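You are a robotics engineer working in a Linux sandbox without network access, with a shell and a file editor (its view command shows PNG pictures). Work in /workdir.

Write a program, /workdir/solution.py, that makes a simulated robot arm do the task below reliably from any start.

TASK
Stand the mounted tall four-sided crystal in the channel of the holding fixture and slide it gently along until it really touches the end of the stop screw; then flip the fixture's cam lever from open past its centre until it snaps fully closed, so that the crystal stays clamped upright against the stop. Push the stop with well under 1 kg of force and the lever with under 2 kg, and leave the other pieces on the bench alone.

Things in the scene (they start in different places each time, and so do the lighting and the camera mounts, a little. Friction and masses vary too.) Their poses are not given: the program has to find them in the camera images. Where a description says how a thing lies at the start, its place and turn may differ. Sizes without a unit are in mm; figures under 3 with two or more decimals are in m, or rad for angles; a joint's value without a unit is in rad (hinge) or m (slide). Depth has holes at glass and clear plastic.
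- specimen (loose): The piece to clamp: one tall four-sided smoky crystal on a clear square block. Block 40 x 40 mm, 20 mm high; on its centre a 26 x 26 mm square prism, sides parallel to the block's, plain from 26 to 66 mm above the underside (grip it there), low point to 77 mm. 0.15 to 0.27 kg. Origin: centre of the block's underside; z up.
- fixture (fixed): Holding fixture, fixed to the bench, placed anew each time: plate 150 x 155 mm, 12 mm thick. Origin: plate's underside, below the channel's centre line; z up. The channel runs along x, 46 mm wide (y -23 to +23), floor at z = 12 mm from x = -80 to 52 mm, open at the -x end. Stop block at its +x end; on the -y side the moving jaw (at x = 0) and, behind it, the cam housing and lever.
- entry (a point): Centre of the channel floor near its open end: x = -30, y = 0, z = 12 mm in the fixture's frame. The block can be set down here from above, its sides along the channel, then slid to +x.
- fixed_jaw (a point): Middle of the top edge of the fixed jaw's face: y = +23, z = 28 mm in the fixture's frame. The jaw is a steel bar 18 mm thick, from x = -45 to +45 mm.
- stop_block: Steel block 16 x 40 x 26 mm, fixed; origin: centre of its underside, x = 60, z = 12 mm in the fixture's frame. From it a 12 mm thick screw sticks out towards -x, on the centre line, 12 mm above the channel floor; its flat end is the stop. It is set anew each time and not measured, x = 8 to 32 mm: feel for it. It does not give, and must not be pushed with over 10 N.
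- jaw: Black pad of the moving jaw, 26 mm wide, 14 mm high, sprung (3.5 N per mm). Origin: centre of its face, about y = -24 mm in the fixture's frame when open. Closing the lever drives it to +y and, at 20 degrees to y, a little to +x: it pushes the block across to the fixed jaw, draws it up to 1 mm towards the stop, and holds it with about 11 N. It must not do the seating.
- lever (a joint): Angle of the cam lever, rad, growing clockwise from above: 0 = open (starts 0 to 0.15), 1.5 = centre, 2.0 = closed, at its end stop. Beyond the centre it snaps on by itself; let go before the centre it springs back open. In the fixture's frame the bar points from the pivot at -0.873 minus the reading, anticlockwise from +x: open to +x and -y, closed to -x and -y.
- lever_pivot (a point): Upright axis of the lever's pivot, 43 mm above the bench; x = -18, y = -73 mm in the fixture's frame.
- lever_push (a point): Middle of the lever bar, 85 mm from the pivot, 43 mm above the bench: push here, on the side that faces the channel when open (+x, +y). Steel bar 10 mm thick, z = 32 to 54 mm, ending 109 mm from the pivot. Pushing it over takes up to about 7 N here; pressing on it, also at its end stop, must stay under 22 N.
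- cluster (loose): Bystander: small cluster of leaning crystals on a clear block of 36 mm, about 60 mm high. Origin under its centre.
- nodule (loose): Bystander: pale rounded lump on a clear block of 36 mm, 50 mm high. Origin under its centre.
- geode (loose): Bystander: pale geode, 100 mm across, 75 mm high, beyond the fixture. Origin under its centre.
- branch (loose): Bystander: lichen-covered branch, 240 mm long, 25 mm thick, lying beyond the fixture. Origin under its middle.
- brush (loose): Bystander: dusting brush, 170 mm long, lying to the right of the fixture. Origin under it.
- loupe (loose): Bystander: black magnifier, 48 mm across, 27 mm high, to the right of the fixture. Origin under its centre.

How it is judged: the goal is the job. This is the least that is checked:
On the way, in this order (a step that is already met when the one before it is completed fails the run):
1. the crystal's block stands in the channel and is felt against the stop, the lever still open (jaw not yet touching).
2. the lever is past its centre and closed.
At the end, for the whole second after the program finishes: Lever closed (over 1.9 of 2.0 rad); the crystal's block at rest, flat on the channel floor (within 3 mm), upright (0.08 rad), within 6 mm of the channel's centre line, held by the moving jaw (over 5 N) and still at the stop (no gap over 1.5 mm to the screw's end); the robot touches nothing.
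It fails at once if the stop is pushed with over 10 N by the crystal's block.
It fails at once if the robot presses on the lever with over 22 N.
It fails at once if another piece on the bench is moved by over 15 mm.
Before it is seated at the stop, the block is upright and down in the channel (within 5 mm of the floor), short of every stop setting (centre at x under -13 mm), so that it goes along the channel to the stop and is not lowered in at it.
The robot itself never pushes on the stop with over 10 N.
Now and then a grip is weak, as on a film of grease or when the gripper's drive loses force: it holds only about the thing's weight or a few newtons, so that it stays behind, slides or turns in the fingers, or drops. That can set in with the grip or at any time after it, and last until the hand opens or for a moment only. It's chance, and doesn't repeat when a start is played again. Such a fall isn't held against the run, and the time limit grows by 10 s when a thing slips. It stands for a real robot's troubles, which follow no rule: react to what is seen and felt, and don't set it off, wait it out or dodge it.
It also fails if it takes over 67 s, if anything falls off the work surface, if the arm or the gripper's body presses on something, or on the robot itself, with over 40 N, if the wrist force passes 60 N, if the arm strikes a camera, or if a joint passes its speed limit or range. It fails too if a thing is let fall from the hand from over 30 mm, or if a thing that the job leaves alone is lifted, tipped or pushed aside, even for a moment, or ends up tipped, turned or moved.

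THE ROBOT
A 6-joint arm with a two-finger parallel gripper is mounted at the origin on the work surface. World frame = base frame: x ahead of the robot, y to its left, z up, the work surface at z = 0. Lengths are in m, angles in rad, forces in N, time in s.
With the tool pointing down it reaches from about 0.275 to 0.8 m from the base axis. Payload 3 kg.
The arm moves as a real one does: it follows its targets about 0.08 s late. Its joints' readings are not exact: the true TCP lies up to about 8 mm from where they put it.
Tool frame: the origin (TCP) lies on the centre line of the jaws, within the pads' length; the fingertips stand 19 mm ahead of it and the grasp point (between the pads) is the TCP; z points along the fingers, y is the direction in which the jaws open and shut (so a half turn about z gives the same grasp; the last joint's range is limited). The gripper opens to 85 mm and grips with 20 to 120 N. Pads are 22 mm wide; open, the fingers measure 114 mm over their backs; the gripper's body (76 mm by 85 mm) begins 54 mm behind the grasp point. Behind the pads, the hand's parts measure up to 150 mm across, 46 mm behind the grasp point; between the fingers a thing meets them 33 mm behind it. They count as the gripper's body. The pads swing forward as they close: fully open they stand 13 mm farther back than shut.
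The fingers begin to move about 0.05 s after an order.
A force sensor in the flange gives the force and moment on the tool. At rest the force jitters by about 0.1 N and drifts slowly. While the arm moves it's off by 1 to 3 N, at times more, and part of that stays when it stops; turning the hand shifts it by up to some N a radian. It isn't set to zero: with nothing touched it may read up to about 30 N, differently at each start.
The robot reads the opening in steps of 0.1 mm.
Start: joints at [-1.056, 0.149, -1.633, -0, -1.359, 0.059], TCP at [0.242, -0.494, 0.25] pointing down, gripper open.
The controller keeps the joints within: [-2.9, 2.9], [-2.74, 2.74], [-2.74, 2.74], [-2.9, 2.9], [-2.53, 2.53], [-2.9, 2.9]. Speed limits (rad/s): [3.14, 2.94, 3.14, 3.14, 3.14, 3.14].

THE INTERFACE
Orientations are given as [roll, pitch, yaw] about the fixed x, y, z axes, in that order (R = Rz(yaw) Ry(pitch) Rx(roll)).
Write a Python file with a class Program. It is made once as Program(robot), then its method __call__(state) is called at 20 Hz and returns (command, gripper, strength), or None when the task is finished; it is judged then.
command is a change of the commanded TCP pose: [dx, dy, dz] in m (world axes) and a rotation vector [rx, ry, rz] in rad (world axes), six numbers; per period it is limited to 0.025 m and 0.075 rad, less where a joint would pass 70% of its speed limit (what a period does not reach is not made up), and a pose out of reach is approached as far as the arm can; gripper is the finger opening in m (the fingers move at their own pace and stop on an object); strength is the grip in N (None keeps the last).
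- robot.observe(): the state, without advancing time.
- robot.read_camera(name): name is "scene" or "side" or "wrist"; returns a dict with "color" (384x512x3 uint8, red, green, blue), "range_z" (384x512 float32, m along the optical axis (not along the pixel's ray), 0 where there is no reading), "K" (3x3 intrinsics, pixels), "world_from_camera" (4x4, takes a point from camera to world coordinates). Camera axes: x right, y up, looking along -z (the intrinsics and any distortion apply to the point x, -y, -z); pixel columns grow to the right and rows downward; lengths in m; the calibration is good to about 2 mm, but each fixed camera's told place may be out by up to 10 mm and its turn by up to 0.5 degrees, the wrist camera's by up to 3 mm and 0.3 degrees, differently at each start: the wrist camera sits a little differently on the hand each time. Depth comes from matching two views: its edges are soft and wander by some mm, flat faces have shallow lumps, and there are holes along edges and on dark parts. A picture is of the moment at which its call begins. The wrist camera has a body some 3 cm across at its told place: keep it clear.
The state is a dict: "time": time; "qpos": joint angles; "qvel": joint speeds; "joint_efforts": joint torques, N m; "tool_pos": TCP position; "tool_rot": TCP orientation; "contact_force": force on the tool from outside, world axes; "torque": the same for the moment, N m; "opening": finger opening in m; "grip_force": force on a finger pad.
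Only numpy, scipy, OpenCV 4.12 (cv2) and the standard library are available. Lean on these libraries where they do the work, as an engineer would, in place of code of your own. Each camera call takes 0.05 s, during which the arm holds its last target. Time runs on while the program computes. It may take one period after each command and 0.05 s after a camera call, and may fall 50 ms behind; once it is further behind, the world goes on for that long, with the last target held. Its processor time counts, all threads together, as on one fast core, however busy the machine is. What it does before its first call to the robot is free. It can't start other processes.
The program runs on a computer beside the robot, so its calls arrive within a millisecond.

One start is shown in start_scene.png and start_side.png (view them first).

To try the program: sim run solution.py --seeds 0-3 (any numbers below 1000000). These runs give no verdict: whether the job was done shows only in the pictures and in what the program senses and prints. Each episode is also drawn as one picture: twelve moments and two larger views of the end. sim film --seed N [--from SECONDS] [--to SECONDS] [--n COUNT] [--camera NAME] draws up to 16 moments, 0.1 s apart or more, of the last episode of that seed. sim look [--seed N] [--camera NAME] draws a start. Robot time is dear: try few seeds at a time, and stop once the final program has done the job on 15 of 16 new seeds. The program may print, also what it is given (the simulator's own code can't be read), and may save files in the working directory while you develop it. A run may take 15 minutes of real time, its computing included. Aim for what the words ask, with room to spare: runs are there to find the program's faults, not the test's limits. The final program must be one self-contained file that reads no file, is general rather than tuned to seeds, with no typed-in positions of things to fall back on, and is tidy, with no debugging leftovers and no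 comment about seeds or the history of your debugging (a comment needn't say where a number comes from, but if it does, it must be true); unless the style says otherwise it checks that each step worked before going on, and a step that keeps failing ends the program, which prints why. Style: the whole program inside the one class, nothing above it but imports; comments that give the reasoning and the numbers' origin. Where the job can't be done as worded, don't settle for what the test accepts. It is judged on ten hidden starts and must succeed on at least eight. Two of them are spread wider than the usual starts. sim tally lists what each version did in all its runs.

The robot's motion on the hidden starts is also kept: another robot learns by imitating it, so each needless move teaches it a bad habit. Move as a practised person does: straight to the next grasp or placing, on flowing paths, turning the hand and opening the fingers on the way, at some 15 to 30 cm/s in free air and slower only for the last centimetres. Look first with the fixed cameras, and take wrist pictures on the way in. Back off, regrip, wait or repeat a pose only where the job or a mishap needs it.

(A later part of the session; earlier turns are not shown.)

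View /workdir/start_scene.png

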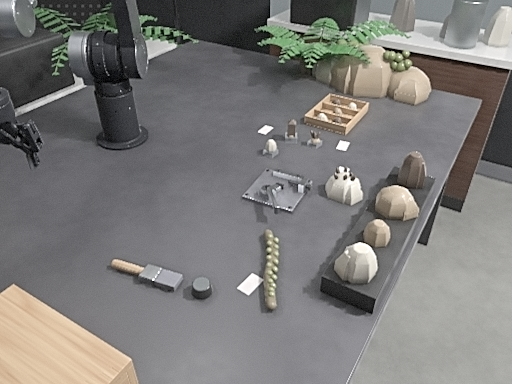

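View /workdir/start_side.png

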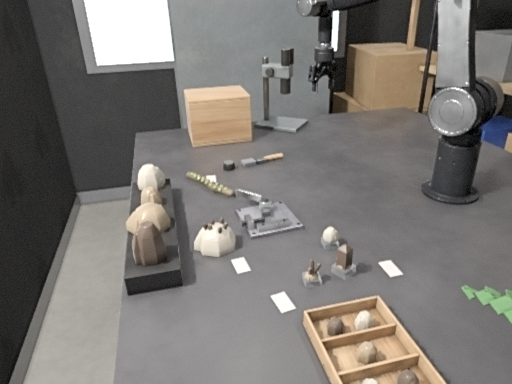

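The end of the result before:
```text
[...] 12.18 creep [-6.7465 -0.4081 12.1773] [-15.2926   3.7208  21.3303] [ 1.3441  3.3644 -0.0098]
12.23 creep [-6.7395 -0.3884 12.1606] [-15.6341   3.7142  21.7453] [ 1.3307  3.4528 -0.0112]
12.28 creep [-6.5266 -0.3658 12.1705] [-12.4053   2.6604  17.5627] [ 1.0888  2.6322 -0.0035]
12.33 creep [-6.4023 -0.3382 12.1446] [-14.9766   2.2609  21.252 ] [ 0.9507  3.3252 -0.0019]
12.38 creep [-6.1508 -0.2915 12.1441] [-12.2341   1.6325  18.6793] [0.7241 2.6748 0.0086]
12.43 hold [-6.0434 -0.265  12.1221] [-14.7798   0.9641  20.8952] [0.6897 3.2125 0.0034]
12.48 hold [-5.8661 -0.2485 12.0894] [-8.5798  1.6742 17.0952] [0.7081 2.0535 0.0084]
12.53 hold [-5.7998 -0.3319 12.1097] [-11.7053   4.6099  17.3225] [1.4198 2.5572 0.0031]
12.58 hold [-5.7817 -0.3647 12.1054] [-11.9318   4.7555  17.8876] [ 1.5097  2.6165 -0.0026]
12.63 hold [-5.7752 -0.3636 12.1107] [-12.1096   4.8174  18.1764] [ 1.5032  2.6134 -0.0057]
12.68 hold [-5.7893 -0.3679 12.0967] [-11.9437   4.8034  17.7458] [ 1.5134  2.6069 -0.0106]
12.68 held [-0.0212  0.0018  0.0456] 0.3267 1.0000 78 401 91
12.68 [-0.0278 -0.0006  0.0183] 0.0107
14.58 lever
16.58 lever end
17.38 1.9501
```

```bash
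cd /workdir; cat > lg.py <<'E'
import pickle,sys,numpy as np
np.set_printoptions(precision=2,suppress=True,linewidth=200,floatmode='fixed')
d=pickle.load(open('d/r_%s.pkl'%sys.argv[1],'rb'));a,b=map(float,sys.argv[2:4]);k=int(sys.argv[4]) if len(sys.argv)>4 else 1
F=d['fixture'];L=[s for s in d['log'] if a<=s['time']<=b];f0=L[0]['contact_force'];t0=L[0]['torque']
for s in L[::k]:
    print('%.2f'%s['time'],'pos',(s['tool_pos']-F[:3,3]-[0,0,s['bench']])@F[:3,:3]*1000,'tgt-pos',(s['target'][:3,3]-s['tool_pos'])@F[:3,:3]*1000,'F',(s['contact_force']-f0)@F[:3,:3],'M',(s['torque']-t0)@F[:3,:3],'%.1f %.1f'%(s['opening']*1000,s['grip_force']))
E
python3 lg.py 4298 4.4 9.4; python3 lg.py 4298 14 17.4
```

View /workdir/pics/film_10_0.png

```text
4.43 pos [ 34.84 251.66  77.11] tgt-pos [ -0.38   0.05 -18.40] F [0.00 0.00 0.00] M [0.00 0.00 0.00] 52.0 0.0
4.48 pos [ 34.37 251.52  68.70] tgt-pos [  0.09   0.20 -13.73] F [ 0.11  0.33 -0.59] M [0.00 0.02 0.01] 52.0 0.0
4.53 pos [ 34.10 251.38  61.43] tgt-pos [ 0.36  0.34 -8.08] F [ 0.71  0.37 -1.12] M [-0.01 -0.00 -0.01] 52.0 0.0
4.58 pos [ 33.88 251.26  56.03] tgt-pos [ 0.58  0.46 -3.59] F [ 0.72 -0.42 -0.99] M [-0.00  0.00  0.00] 52.0 0.0
4.63 pos [ 33.75 251.16  52.90] tgt-pos [ 0.71  0.56 -0.71] F [ 0.39 -0.11 -0.79] M [-0.00  0.02 -0.00] 52.0 0.0
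4.68 pos [ 33.81 251.21  51.71] tgt-pos [0.65 0.50 0.29] F [-0.09 -0.77 -0.16] M [-0.01  0.02 -0.00] 52.0 0.0
4.73 pos [ 34.00 251.36  51.65] tgt-pos [0.46 0.35 0.35] F [ 0.58 -0.40  0.29] M [-0.00  0.00  0.00] 52.0 0.0
4.78 pos [ 34.07 251.45  51.65] tgt-pos [0.39 0.27 0.35] F [ 0.22 -0.37 -0.20] M [-0.01 -0.00  0.01] 52.0 0.0
4.83 pos [ 34.11 251.48  51.65] tgt-pos [0.35 0.24 0.35] F [ 0.21 -0.44 -0.03] M [-0.01  0.02 -0.01] 52.0 0.0
4.88 pos [ 34.10 251.50  51.65] tgt-pos [0.36 0.22 0.35] F [ 0.14 -0.32 -0.27] M [-0.01  0.02  0.00] 46.1 0.0
4.93 pos [ 34.10 251.51  51.65] tgt-pos [0.36 0.21 0.35] F [ 0.30 -0.18 -0.23] M [-0.01  0.01  0.00] 38.7 0.0
4.98 pos [ 34.15 251.61  51.67] tgt-pos [0.31 0.10 0.33] F [0.51 5.16 3.96] M [ 1.36 -0.17 -0.01] 31.2 3.8
5.03 pos [ 34.34 251.87  51.81] tgt-pos [ 0.13 -0.16  0.19] F [-0.20 -0.71  0.42] M [-0.01  0.13 -0.01] 25.3 50.2
5.08 pos [ 34.35 251.82  51.75] tgt-pos [ 0.11 -0.10  0.25] F [0.80 1.65 4.85] M [ 0.46 -0.03 -0.01] 25.3 50.9
5.13 pos [ 34.35 251.84  51.74] tgt-pos [ 0.12 -0.12  0.26] F [1.01 0.91 4.45] M [ 0.31 -0.10 -0.03] 25.3 50.8
5.18 pos [ 34.35 251.84  51.76] tgt-pos [ 0.11 -0.12  0.24] F [1.27 1.28 4.34] M [ 0.32 -0.08 -0.01] 25.3 50.8
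5.23 pos [ 34.36 251.83  51.75] tgt-pos [ 0.10 -0.11  2.00] F [1.15 1.04 4.71] M [ 0.33 -0.08 -0.01] 25.3 50.8
5.28 pos [ 34.35 251.85  51.75] tgt-pos [ 0.11 -0.13  5.50] F [1.23 1.15 4.44] M [ 0.33 -0.07 -0.02] 25.3 50.8
5.33 pos [ 34.36 251.84  51.76] tgt-pos [ 0.11 -0.13 10.74] F [1.05 1.01 4.71] M [ 0.34 -0.08 -0.01] 25.3 50.8
5.38 pos [ 34.25 251.75  51.83] tgt-pos [ 0.22 -0.03 15.17] F [ 0.74 -0.40 -2.96] M [-0.03 -0.02 -0.00] 25.3 50.0
5.43 pos [ 33.26 251.07  53.60] tgt-pos [ 1.20  0.64 19.68] F [ 0.77 -0.37 -3.71] M [ 0.01 -0.02 -0.00] 25.3 50.0
5.53 pos [ 31.11 249.56  60.68] tgt-pos [ 3.35  2.16 20.60] F [ 0.37 -1.04 -3.40] M [-0.05  0.03 -0.00] 25.3 49.9
5.58 pos [ 31.54 249.87  65.21] tgt-pos [ 2.92  1.85 25.82] F [-0.04 -0.48 -3.94] M [-0.01  0.00 -0.00] 25.3 49.9
5.63 pos [ 31.95 250.14  72.24] tgt-pos [ 2.51  1.58 29.16] F [-0.44  0.11 -4.24] M [0.01 0.00 0.01] 25.3 49.9
5.68 pos [ 32.29 250.38  81.93] tgt-pos [ 2.16  1.29 27.86] F [ 0.76 -0.13 -3.13] M [-0.04  0.02 -0.00] 25.3 49.9
5.73 pos [ 32.86 250.77  93.30] tgt-pos [ 1.29 -0.19 24.13] F [ 1.16 -0.95 -1.19] M [-0.01  0.00  0.00] 25.3 49.9
5.78 pos [ 33.55 251.24 104.33] tgt-pos [-0.08 -3.13 18.95] F [ 0.97 -1.19 -1.59] M [ 0.03  0.01 -0.01] 25.3 49.9
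5.83 pos [ 34.03 251.22 113.93] tgt-pos [-1.75 -7.43 14.59] F [ 1.47 -0.61 -2.30] M [ 0.01 -0.05  0.01] 25.3 49.9
5.88 pos [ 33.49 250.71 121.50] tgt-pos [ -3.09 -13.78  11.37] F [ 0.07 -1.82 -2.18] M [-0.08  0.07 -0.01] 25.3 49.9
5.93 pos [ 33.04 250.12 128.86] tgt-pos [ -4.71 -20.71   6.48] F [ 1.30  1.87 -1.40] M [0.14 0.01 0.00] 25.3 50.0
5.98 pos [ 32.22 246.72 134.88] tgt-pos [ -6.50 -26.79   1.84] F [ 1.04  1.91 -1.04] M [ 0.15 -0.01  0.00] 25.3 49.9
6.03 pos [ 30.22 240.21 138.71] tgt-pos [ -7.60 -31.56  -1.71] F [ 1.25  1.09 -1.54] M [ 0.10 -0.04 -0.00] 25.3 49.9
6.08 pos [ 26.85 231.10 140.68] tgt-pos [ -7.80 -35.41  -3.68] F [ 0.67  1.79 -2.47] M [ 0.10 -0.03  0.01] 25.3 49.9
6.13 pos [ 22.80 220.02 141.30] tgt-pos [ -7.47 -37.84  -4.30] F [-0.84 -0.18 -2.02] M [ 0.03  0.04 -0.01] 25.3 49.9
6.18 pos [ 19.29 207.87 141.08] tgt-pos [ -7.66 -39.18  -4.08] F [-0.15 -0.12 -1.57] M [ 0.02 -0.00 -0.01] 25.3 49.9
6.23 pos [ 15.80 194.69 140.72] tgt-pos [ -7.89 -39.51  -3.72] F [-0.85 -0.79 -2.34] M [0.01 0.00 0.00] 25.3 49.9
6.28 pos [ 12.07 180.93 140.56] tgt-pos [ -7.87 -39.24  -3.56] F [-1.52 -0.93 -2.47] M [-0.02  0.01 -0.01] 25.3 50.0
6.33 pos [  8.34 167.11 140.64] tgt-pos [ -7.86 -38.92  -3.64] F [-0.88 -1.56 -1.67] M [-0.03 -0.01 -0.02] 25.3 50.0
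6.38 pos [  4.75 153.47 140.82] tgt-pos [ -7.98 -38.78  -3.82] F [-0.53 -1.33 -2.31] M [-0.04  0.02 -0.01] 25.3 49.9
6.43 pos [  1.26 139.90 140.97] tgt-pos [ -8.20 -38.71  -3.97] F [-0.84 -1.05 -3.12] M [-0.04 -0.00 -0.00] 25.3 49.9
6.48 pos [ -2.26 126.38 141.07] tgt-pos [ -8.39 -38.69  -4.07] F [-1.28 -1.63 -2.46] M [-0.04 -0.00 -0.02] 25.3 49.9
6.53 pos [ -5.82 112.86 141.11] tgt-pos [ -8.55 -38.66  -4.11] F [-1.61 -2.17 -2.26] M [-0.04  0.01 -0.00] 25.3 49.9
6.58 pos [ -9.40  99.32 141.13] tgt-pos [ -8.68 -38.62  -4.13] F [-1.32 -1.83 -2.69] M [-0.03  0.01 -0.01] 25.3 49.9
6.63 pos [-12.97  85.80 141.16] tgt-pos [ -8.51 -37.49  -4.16] F [-0.77 -1.13 -2.61] M [-0.05  0.00 -0.01] 25.3 49.9
6.68 pos [-16.55  72.30 141.17] tgt-pos [ -7.86 -34.63  -4.18] F [ 1.00 -1.64 -1.99] M [-0.08  0.00 -0.01] 25.3 49.9
6.73 pos [-20.02  59.29 141.24] tgt-pos [ -6.86 -30.59  -4.59] F [-0.95 -2.72 -2.21] M [-0.13  0.02 -0.01] 25.3 49.9
6.78 pos [-23.17  47.50 141.36] tgt-pos [ -5.70 -26.02  -5.61] F [-1.42 -2.89 -2.54] M [-0.15  0.04 -0.01] 25.3 49.9
6.83 pos [-25.78  37.35 141.41] tgt-pos [ -4.64 -21.52  -6.92] F [-0.51 -2.69 -2.13] M [-0.15  0.01 -0.01] 25.3 49.9
6.88 pos [-27.79  28.99 142.60] tgt-pos [ -4.18 -19.21  -9.22] F [-0.18 -2.00 -0.91] M [-0.12  0.01 -0.00] 25.3 49.9
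6.98 pos [-29.95  18.23 140.14] tgt-pos [ -2.81 -12.46 -11.11] F [-1.05 -1.09 -1.93] M [-0.04  0.03 -0.01] 25.3 49.9
7.03 pos [-30.47  14.50 138.05] tgt-pos [ -2.45 -11.26 -15.69] F [ 0.10 -1.84 -1.51] M [-0.04 -0.00 -0.01] 25.3 49.9
7.08 pos [-31.10  10.07 134.33] tgt-pos [ -1.31  -7.73 -20.83] F [-0.21 -1.45 -1.64] M [-0.08 -0.00 -0.01] 25.3 49.9
7.13 pos [-31.42   6.24 129.78] tgt-pos [ -0.47  -4.37 -25.12] F [-1.73 -2.00 -0.86] M [-0.14  0.07 -0.01] 25.3 49.9
7.18 pos [-30.92   3.96 123.96] tgt-pos [ -0.69  -2.33 -26.21] F [-1.23 -1.50 -0.76] M [-0.13  0.03 -0.01] 25.3 49.9
7.23 pos [-30.13   2.93 116.29] tgt-pos [ -1.45  -1.34 -23.73] F [-0.40 -0.59 -2.31] M [-0.09 -0.00 -0.01] 25.3 49.9
7.28 pos [-29.74   2.49 108.16] tgt-pos [ -1.83  -0.90 -19.03] F [-0.05 -1.70 -2.75] M [-0.09  0.00 -0.01] 25.3 49.9
7.33 pos [-29.96   2.22 100.77] tgt-pos [ -1.61  -0.63 -13.06] F [-0.24 -1.65 -3.10] M [-0.07  0.02 -0.01] 25.3 49.9
7.38 pos [-30.52   2.01  94.98] tgt-pos [-0.87 -0.35 -9.64] F [-0.21 -1.44 -3.02] M [-0.07  0.01 -0.00] 25.3 49.9
7.48 pos [-31.35   1.73  89.41] tgt-pos [ 0.30  0.04 -6.55] F [-0.14 -1.23 -2.58] M [-0.07  0.02 -0.02] 25.3 49.9
7.53 pos [-31.05   1.82  88.30] tgt-pos [ 0.09 -0.02 -7.94] F [-0.17 -0.90 -1.75] M [-0.06  0.01 -0.01] 25.3 49.9
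7.58 pos [-30.34   2.03  86.50] tgt-pos [-0.58 -0.22 -8.64] F [ 0.32 -1.11 -2.15] M [-0.05 -0.01 -0.01] 25.3 49.9
7.63 pos [-29.93   2.16  83.96] tgt-pos [-0.97 -0.34 -8.60] F [-0.43 -1.10 -2.16] M [-0.05 -0.00 -0.00] 25.3 49.9
7.68 pos [-30.10   2.11  81.05] tgt-pos [-0.81 -0.29 -8.18] F [-0.97 -1.32 -1.93] M [-0.06  0.01 -0.01] 25.3 49.9
7.73 pos [-30.47   2.00  78.03] tgt-pos [-0.44 -0.19 -7.67] F [-0.64 -0.61 -2.23] M [-0.05  0.03 -0.01] 25.3 49.9
7.78 pos [-30.69   1.94  75.13] tgt-pos [-0.21 -0.12 -7.19] F [-0.20 -0.58 -2.68] M [-0.05  0.03 -0.01] 25.3 49.9
7.83 pos [-30.79   1.91  72.34] tgt-pos [-0.12 -0.09 -4.70] F [-0.46 -1.11 -1.77] M [-0.06  0.02 -0.00] 25.3 49.9
7.88 pos [-30.84   1.89  69.75] tgt-pos [-0.06 -0.07 -2.77] F [-0.42 -1.28 -1.92] M [-0.05  0.01 -0.00] 25.3 49.9
7.93 pos [-31.03   1.84  67.96] tgt-pos [ 0.12 -0.02 -1.28] F [-0.17 -0.71 -2.76] M [-0.06  0.02 -0.02] 25.3 49.9
7.98 pos [-31.20   1.78  67.13] tgt-pos [ 0.30  0.04 -0.75] F [-0.65 -1.63 -2.51] M [-0.06  0.03 -0.01] 25.3 49.9
8.03 pos [-31.10   1.63  66.90] tgt-pos [ 0.20  0.19 -0.82] F [-0.59 -1.64 -2.26] M [-0.06  0.02 -0.01] 25.3 49.9
8.08 pos [-30.84   1.50  66.90] tgt-pos [-0.06  0.32 -1.13] F [-0.10 -1.14 -2.13] M [-0.06  0.00 -0.00] 25.3 49.9
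8.13 pos [-30.64   1.54  66.87] tgt-pos [-0.26  0.27 -1.39] F [-0.21 -1.24 -2.40] M [-0.05  0.01 -0.00] 25.3 49.9
8.18 pos [-30.52   1.58  66.75] tgt-pos [-0.39  0.24 -1.57] F [-0.32 -1.27 -2.03] M [-0.04  0.01 -0.01] 25.3 49.9
8.23 pos [-30.42   1.60  66.57] tgt-pos [-0.48  0.22 -1.69] F [-0.40 -1.26 -1.73] M [-0.05  0.02 -0.01] 25.3 49.9
8.28 pos [-30.35   1.63  66.31] tgt-pos [-0.55  0.19 -1.73] F [-0.61 -1.31 -2.06] M [-0.04  0.03  0.00] 25.3 49.9
8.33 pos [-30.28   1.65  66.04] tgt-pos [-0.63  0.17 -1.77] F [-0.46 -1.93 -1.75] M [-0.05  0.03 -0.01] 25.3 49.9
8.38 pos [-30.40   1.61  65.61] tgt-pos [-0.50  0.21 -1.63] F [-0.89 -1.30 -1.79] M [-0.06  0.02  0.00] 25.3 49.9
8.43 pos [-30.73   1.52  65.03] tgt-pos [-0.18  0.30 -1.36] F [-0.93 -1.73 -1.97] M [-0.06  0.03 -0.01] 25.3 49.9
8.48 pos [-30.95   1.44  64.55] tgt-pos [ 0.04  0.38 -1.17] F [-0.40 -1.48 -1.90] M [-0.05  0.02 -0.01] 25.3 49.9
8.53 pos [-30.98   1.44  64.21] tgt-pos [ 0.08  0.38 -1.13] F [-0.38 -1.01 -2.11] M [-0.05  0.02 -0.00] 25.3 49.9
8.58 pos [-30.92   1.46  63.95] tgt-pos [ 0.01  0.36 -1.17] F [-0.40 -0.99 -2.22] M [-0.06  0.01 -0.00] 25.3 49.9
8.63 pos [-30.84   1.48  63.83] tgt-pos [-0.06  0.34 -0.87] F [-1.00 -1.09  5.48] M [-0.09  0.28 -0.02] 25.3 51.0
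8.68 pos [-30.81   1.49  63.81] tgt-pos [-0.09  0.33 -0.68] F [-1.62 -0.91  7.90] M [-0.11  0.39 -0.02] 25.3 51.3
8.73 pos [-30.82   1.49  63.80] tgt-pos [-0.08  0.33 -0.48] F [-1.35 -0.92  8.10] M [-0.11  0.39 -0.02] 25.3 51.3
8.78 pos [-30.81   1.49  63.81] tgt-pos [-0.09  0.33 -0.31] F [-1.49 -0.79  7.92] M [-0.11  0.39 -0.02] 25.3 51.3
8.83 pos [-30.82   1.49  63.80] tgt-pos [-0.09  0.33 -0.13] F [-1.61 -1.03  8.08] M [-0.10  0.40 -0.02] 25.3 51.3
8.88 pos [-30.81   1.49  63.81] tgt-pos [-0.10  0.33  0.05] F [-1.60 -1.00  7.89] M [-0.10  0.39 -0.02] 25.3 51.3
8.93 pos [-30.82   1.48  63.79] tgt-pos [0.92 0.34 0.18] F [-1.77 -0.97  7.88] M [-0.10  0.39 -0.01] 25.3 51.3
8.98 pos [-30.80   1.49  63.81] tgt-pos [1.90 0.33 0.29] F [-1.69 -1.05  8.18] M [-0.11  0.39 -0.02] 25.3 51.3
9.03 pos [-30.81   1.48  63.81] tgt-pos [2.90 0.34 0.41] F [-1.49 -0.95  9.00] M [-0.10  0.40 -0.03] 25.3 51.4
9.08 pos [-30.71   1.54  63.71] tgt-pos [3.81 0.28 0.63] F [-3.80  0.06 25.87] M [-0.02  0.88 -0.00] 25.3 53.7
9.13 pos [-30.53   1.59  63.69] tgt-pos [4.63 0.23 0.77] F [-14.78  -2.06  31.19] M [-0.55  3.03  0.02] 25.3 54.3
9.18 pos [-30.46   1.57  63.71] tgt-pos [5.56 0.25 0.87] F [-16.81   0.28  31.90] M [0.06 3.28 0.02] 25.3 54.4
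9.23 pos [-30.25   1.55  63.75] tgt-pos [6.35 0.27 0.95] F [-21.87   3.30  35.37] M [0.79 4.24 0.04] 25.3 54.9
9.28 pos [-30.06   1.55  63.78] tgt-pos [7.16 0.27 1.04] F [-25.29   3.44  38.64] M [0.88 4.98 0.06] 25.3 55.2
9.33 pos [-29.55   1.64  63.82] tgt-pos [7.65 0.18 1.12] F [-28.19   3.82  37.16] M [0.97 5.20 0.08] 25.3 55.4
9.38 pos [-28.31   1.75  63.87] tgt-pos [7.40 0.07 1.19] F [-22.43   1.14  31.00] M [0.61 4.01 0.00] 25.3 54.9
14.03 pos [  57.73 -105.70  126.64] tgt-pos [  4.12  -7.73 -17.45] F [0.00 0.00 0.00] M [0.00 0.00 0.00] 0.1 0.0
14.08 pos [  59.02 -110.47  122.25] tgt-pos [  3.93  -4.84 -21.92] F [-0.09 -0.22  1.03] M [-0.02  0.03  0.00] 0.0 0.0
14.13 pos [  60.28 -113.94  115.91] tgt-pos [  2.95  -1.87 -26.46] F [-0.21 -0.48 -0.31] M [-0.02  0.05 -0.00] 0.0 0.0
14.18 pos [  62.60 -116.14  108.03] tgt-pos [  0.45   0.18 -28.58] F [-0.41 -0.61 -0.09] M [-0.03  0.04 -0.00] 0.0 0.0
14.23 pos [  65.72 -117.08   99.57] tgt-pos [ -3.12   0.74 -28.27] F [ 0.04 -0.68 -0.38] M [-0.01  0.01  0.01] 0.0 0.0
14.28 pos [  67.34 -117.29   90.09] tgt-pos [ -5.47   0.34 -25.14] F [ 1.05 -0.48 -0.74] M [ 0.01 -0.01  0.00] 0.0 0.0
14.33 pos [  67.05 -117.37   80.50] tgt-pos [ -6.24  -0.48 -20.00] F [ 0.59 -0.23 -1.01] M [0.02 0.01 0.00] 0.0 0.0
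14.38 pos [  65.69 -117.64   72.01] tgt-pos [ -6.35  -1.43 -13.78] F [ 0.64 -1.18 -1.46] M [0.01 0.03 0.00] 0.0 0.0
14.43 pos [  63.77 -118.23   65.24] tgt-pos [-7.36 -3.30 -7.24] F [ 0.35 -0.16 -2.96] M [0.02 0.02 0.00] 0.0 0.0
14.48 pos [  61.59 -119.17   60.81] tgt-pos [-7.30 -4.14 -2.81] F [ 0.38  0.15 -1.47] M [0.03 0.01 0.00] 0.0 0.0
14.53 pos [  58.46 -120.56   57.22] tgt-pos [-4.42 -2.96  0.78] F [ 0.67  0.22 -1.49] M [0.02 0.02 0.00] 0.0 0.0
14.58 pos [  54.82 -122.46   54.57] tgt-pos [-2.08 -2.67  3.43] F [ 0.43 -0.19 -2.85] M [-0.01  0.04 -0.01] 0.0 0.0
14.63 pos [  52.55 -123.88   53.92] tgt-pos [-2.25 -4.18  4.08] F [ 0.09 -0.60 -2.07] M [ 0.01  0.04 -0.00] 0.0 0.0
14.68 pos [  51.75 -125.05   54.67] tgt-pos [-4.07 -6.04  3.33] F [ 0.34  0.68 -1.73] M [ 0.06  0.00 -0.00] 0.0 0.0
14.73 pos [  50.93 -126.95   55.79] tgt-pos [-5.99 -7.06  2.21] F [ 1.57  2.20 -2.50] M [ 0.47 -0.19  0.01] -0.0 1.2
14.78 pos [  49.23 -129.35   56.66] tgt-pos [-7.18 -7.40  1.34] F [ 1.91  2.40 -2.17] M [ 0.42 -0.23  0.00] -0.0 1.1
14.83 pos [  46.65 -132.15   57.25] tgt-pos [-7.64 -7.23  0.75] F [ 1.36  2.41 -3.01] M [ 0.49 -0.26 -0.01] -0.0 1.3
14.88 pos [  43.65 -135.10   57.66] tgt-pos [-7.78 -6.74  0.34] F [ 2.04  2.37 -3.41] M [ 0.59 -0.30 -0.02] -0.0 1.5
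14.93 pos [  40.59 -137.91   57.98] tgt-pos [-7.98 -6.25  0.02] F [ 2.46  3.46 -3.24] M [ 0.68 -0.36 -0.03] -0.0 1.7
14.98 pos [  37.54 -140.54   58.23] tgt-pos [-8.29 -5.78 -0.23] F [ 2.11  3.98 -3.41] M [ 0.74 -0.42 -0.03] -0.0 1.9
15.03 pos [  34.42 -143.00   58.41] tgt-pos [-8.64 -5.33 -0.41] F [ 3.11  3.60 -2.93] M [ 0.80 -0.49 -0.04] -0.0 2.1
15.08 pos [  31.19 -145.26   58.53] tgt-pos [-8.95 -4.91 -0.53] F [ 3.00  4.94 -2.87] M [ 0.84 -0.56 -0.04] -0.0 2.2
15.13 pos [  27.82 -147.38   58.60] tgt-pos [-9.22 -4.47 -0.60] F [ 2.79  4.60 -3.07] M [ 0.88 -0.61 -0.02] -0.0 2.3
15.18 pos [  24.43 -149.30   58.66] tgt-pos [-9.53 -4.04 -0.66] F [ 4.35  5.17 -2.89] M [ 0.91 -0.70 -0.04] -0.0 2.5
15.23 pos [  20.94 -151.07   58.71] tgt-pos [-9.82 -3.60 -0.71] F [ 5.22  4.60 -3.48] M [ 0.90 -0.77 -0.03] -0.0 2.6
15.28 pos [  17.38 -152.67   58.75] tgt-pos [-10.09  -3.16  -0.75] F [ 5.40  4.67 -3.40] M [ 0.89 -0.86 -0.04] -0.0 2.7
15.33 pos [  13.75 -154.11   58.79] tgt-pos [-10.33  -2.70  -0.79] F [ 5.03  4.79 -3.90] M [ 0.88 -0.91 -0.02] -0.0 2.8
15.38 pos [  10.04 -155.38   58.82] tgt-pos [-10.53  -2.27  -0.82] F [ 5.52  3.55 -3.49] M [ 0.83 -0.96 -0.03] -0.0 2.8
15.43 pos [   6.29 -156.49   58.86] tgt-pos [-10.70  -1.95  -0.86] F [ 6.40  3.89 -3.78] M [ 0.81 -1.04 -0.02] -0.0 2.9
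15.48 pos [   2.48 -157.44   58.89] tgt-pos [-10.84  -1.67  -0.89] F [ 5.92  4.19 -2.87] M [ 0.83 -1.11 -0.03] -0.0 3.1
15.53 pos [  -1.21 -158.23   59.01] tgt-pos [-11.11  -1.37  -1.01] F [ 7.36  4.59 -2.91] M [ 0.97 -1.28 -0.10] 0.0 3.5
15.58 pos [  -4.88 -158.92   59.15] tgt-pos [-11.44  -0.99  -1.15] F [ 8.45  4.25 -2.69] M [ 0.93 -1.38 -0.10] 0.0 3.5
15.63 pos [  -8.62 -159.53   59.29] tgt-pos [-11.69  -0.51  -1.29] F [ 9.02  4.61 -2.31] M [ 0.90 -1.44 -0.11] 0.0 3.6
15.68 pos [ -12.45 -159.96   59.41] tgt-pos [-11.86   0.00  -1.41] F [ 9.44  4.48 -1.87] M [ 0.86 -1.47 -0.09] 0.0 3.6
15.73 pos [ -16.34 -160.25   59.50] tgt-pos [-11.96   0.55  -1.50] F [ 9.45  3.46 -0.87] M [ 0.66 -1.47 -0.08] 0.0 3.6
15.78 pos [ -20.26 -160.35   59.58] tgt-pos [-12.02   1.10  -1.58] F [ 9.18  4.46 -1.38] M [ 0.76 -1.49 -0.09] 0.0 3.5
15.83 pos [ -24.20 -160.31   59.65] tgt-pos [-12.02   1.71  -1.65] F [ 8.73  3.69 -0.52] M [ 0.64 -1.45 -0.08] 0.0 3.4
15.88 pos [ -28.19 -160.27   59.69] tgt-pos [-11.94   2.50  -1.69] F [ 8.81  2.62 -0.34] M [ 0.51 -1.42 -0.07] 0.0 3.3
15.93 pos [ -32.21 -160.24   59.72] tgt-pos [-11.79   3.48  -1.72] F [ 8.38  2.45 -0.35] M [ 0.43 -1.37 -0.07] 0.0 3.1
15.98 pos [ -36.27 -160.19   59.72] tgt-pos [-11.55   4.64  -1.72] F [ 7.84  1.90 -0.04] M [ 0.35 -1.28 -0.06] 0.0 2.9
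16.03 pos [ -40.32 -160.15   59.69] tgt-pos [-11.25   5.98  -1.69] F [8.03 0.97 0.29] M [ 0.28 -1.22 -0.07] 0.0 2.7
16.08 pos [ -44.38 -160.10   59.64] tgt-pos [-10.87   7.50  -1.64] F [ 7.50  0.82 -0.28] M [ 0.23 -1.12 -0.06] 0.0 2.5
16.13 pos [ -48.40 -159.84   59.56] tgt-pos [-10.45   8.98  -1.56] F [ 6.34  0.25 -0.73] M [ 0.14 -1.04 -0.06] 0.0 2.3
16.18 pos [ -52.33 -158.91   59.46] tgt-pos [-10.03   9.96  -1.46] F [ 6.16 -0.51 -0.47] M [ 0.09 -0.97 -0.07] 0.0 2.1
16.23 pos [ -56.16 -157.52   59.37] tgt-pos [-9.62 10.64 -1.37] F [ 5.27 -0.41 -0.71] M [ 0.03 -0.84 -0.06] 0.0 1.9
16.28 pos [ -59.92 -155.76   59.28] tgt-pos [-9.17 11.13 -1.28] F [ 4.50 -0.84 -1.20] M [-0.01 -0.71 -0.06] 0.0 1.6
16.33 pos [ -63.69 -153.39   59.14] tgt-pos [-8.61 11.15 -1.14] F [ 3.86 -0.84 -0.23] M [-0.04 -0.58 -0.04] -0.0 1.3
16.38 pos [ -67.43 -150.48   58.94] tgt-pos [-7.78 10.61 -0.94] F [ 2.44 -1.44 -0.73] M [-0.07 -0.39 -0.03] -0.0 1.0
16.43 pos [ -71.04 -147.28   58.74] tgt-pos [-4.98  8.07 -0.74] F [ 1.40 -2.05 -0.34] M [-0.06 -0.23 -0.02] -0.0 0.6
16.48 pos [ -74.36 -144.05   58.53] tgt-pos [-2.76  5.75 -0.53] F [ 0.94 -0.19 -1.63] M [ 0.01 -0.04 -0.01] -0.0 0.2
16.53 pos [ -76.63 -141.60   58.47] tgt-pos [-0.54  3.33 -0.47] F [-0.31 -0.08 -1.03] M [ 0.01  0.05 -0.00] 0.0 0.0
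16.58 pos [ -77.64 -139.95   58.55] tgt-pos [0.47 1.68 1.26] F [-0.03 -0.22 -1.42] M [0.01 0.05 0.00] 0.0 0.0
16.63 pos [ -77.77 -138.99   58.70] tgt-pos [0.60 0.72 4.67] F [-0.11 -0.21 -1.63] M [0.03 0.06 0.00] 0.0 0.0
16.68 pos [ -77.58 -138.60   59.12] tgt-pos [0.41 0.33 9.56] F [-0.49 -0.23 -2.04] M [ 0.00  0.05 -0.00] 0.0 0.0
16.73 pos [ -77.18 -138.48   60.53] tgt-pos [ 0.01  0.21 15.21] F [ 0.69  0.18 -1.85] M [0.01 0.00 0.00] 0.0 0.0
16.78 pos [ -78.39 -138.49   63.46] tgt-pos [ 1.22  0.22 21.10] F [ 0.58 -0.44 -2.45] M [-0.01 -0.02  0.00] 0.0 0.0
16.83 pos [ -80.55 -138.54   68.47] tgt-pos [ 3.38  0.27 26.64] F [-0.03  0.13 -2.50] M [ 0.02  0.05 -0.00] 0.0 0.0
16.88 pos [ -81.30 -138.57   76.23] tgt-pos [ 4.14  0.30 30.66] F [ 0.90 -0.73 -2.22] M [ 0.00  0.04 -0.00] 0.0 0.0
16.93 pos [ -80.87 -138.55   86.11] tgt-pos [ 3.71  0.28 30.54] F [ 0.90 -1.08 -2.74] M [-0.01  0.04 -0.01] 0.0 0.0
16.98 pos [ -80.30 -138.52   97.43] tgt-pos [ 3.14  0.25 27.27] F [ 0.95 -0.11 -1.18] M [ 0.01  0.01 -0.00] 0.0 0.0
17.03 pos [ -79.76 -138.49  108.82] tgt-pos [ 2.60  0.22 22.16] F [-0.16 -0.43  0.36] M [ 0.01  0.03 -0.00] 0.0 0.0
17.08 pos [ -79.17 -138.45  118.83] tgt-pos [ 2.01  0.18 16.69] F [ 0.24 -0.87  0.43] M [0.01 0.04 0.00] 0.0 0.0
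17.13 pos [ -78.73 -138.42  126.76] tgt-pos [ 1.56  0.15 11.53] F [ 0.05 -0.04  0.25] M [ 0.01  0.03 -0.00] 0.0 0.0
17.18 pos [ -78.44 -138.41  132.64] tgt-pos [1.28 0.14 6.31] F [-0.27  0.11 -1.22] M [-0.00  0.02 -0.00] 0.0 0.0
17.23 pos [ -78.17 -138.39  136.63] tgt-pos [1.01 0.12 3.37] F [ 0.31 -0.92 -0.66] M [-0.01  0.04 -0.01] 0.0 0.0
17.28 pos [ -77.89 -138.39  138.66] tgt-pos [0.73 0.12 1.34] F [ 0.37 -0.21 -1.25] M [-0.00  0.01 -0.00] 0.0 0.0
17.33 pos [ -77.76 -138.38  139.39] tgt-pos [0.60 0.11 0.61] F [ 0.29 -0.43 -1.84] M [-0.01  0.03 -0.00] 0.0 0.0
17.38 pos [ -77.79 -138.38  140.51] tgt-pos [0.62 0.11 0.34] F [ 0.48 -0.74 -1.80] M [-0.01  0.02  0.01] 0.0 0.0
```

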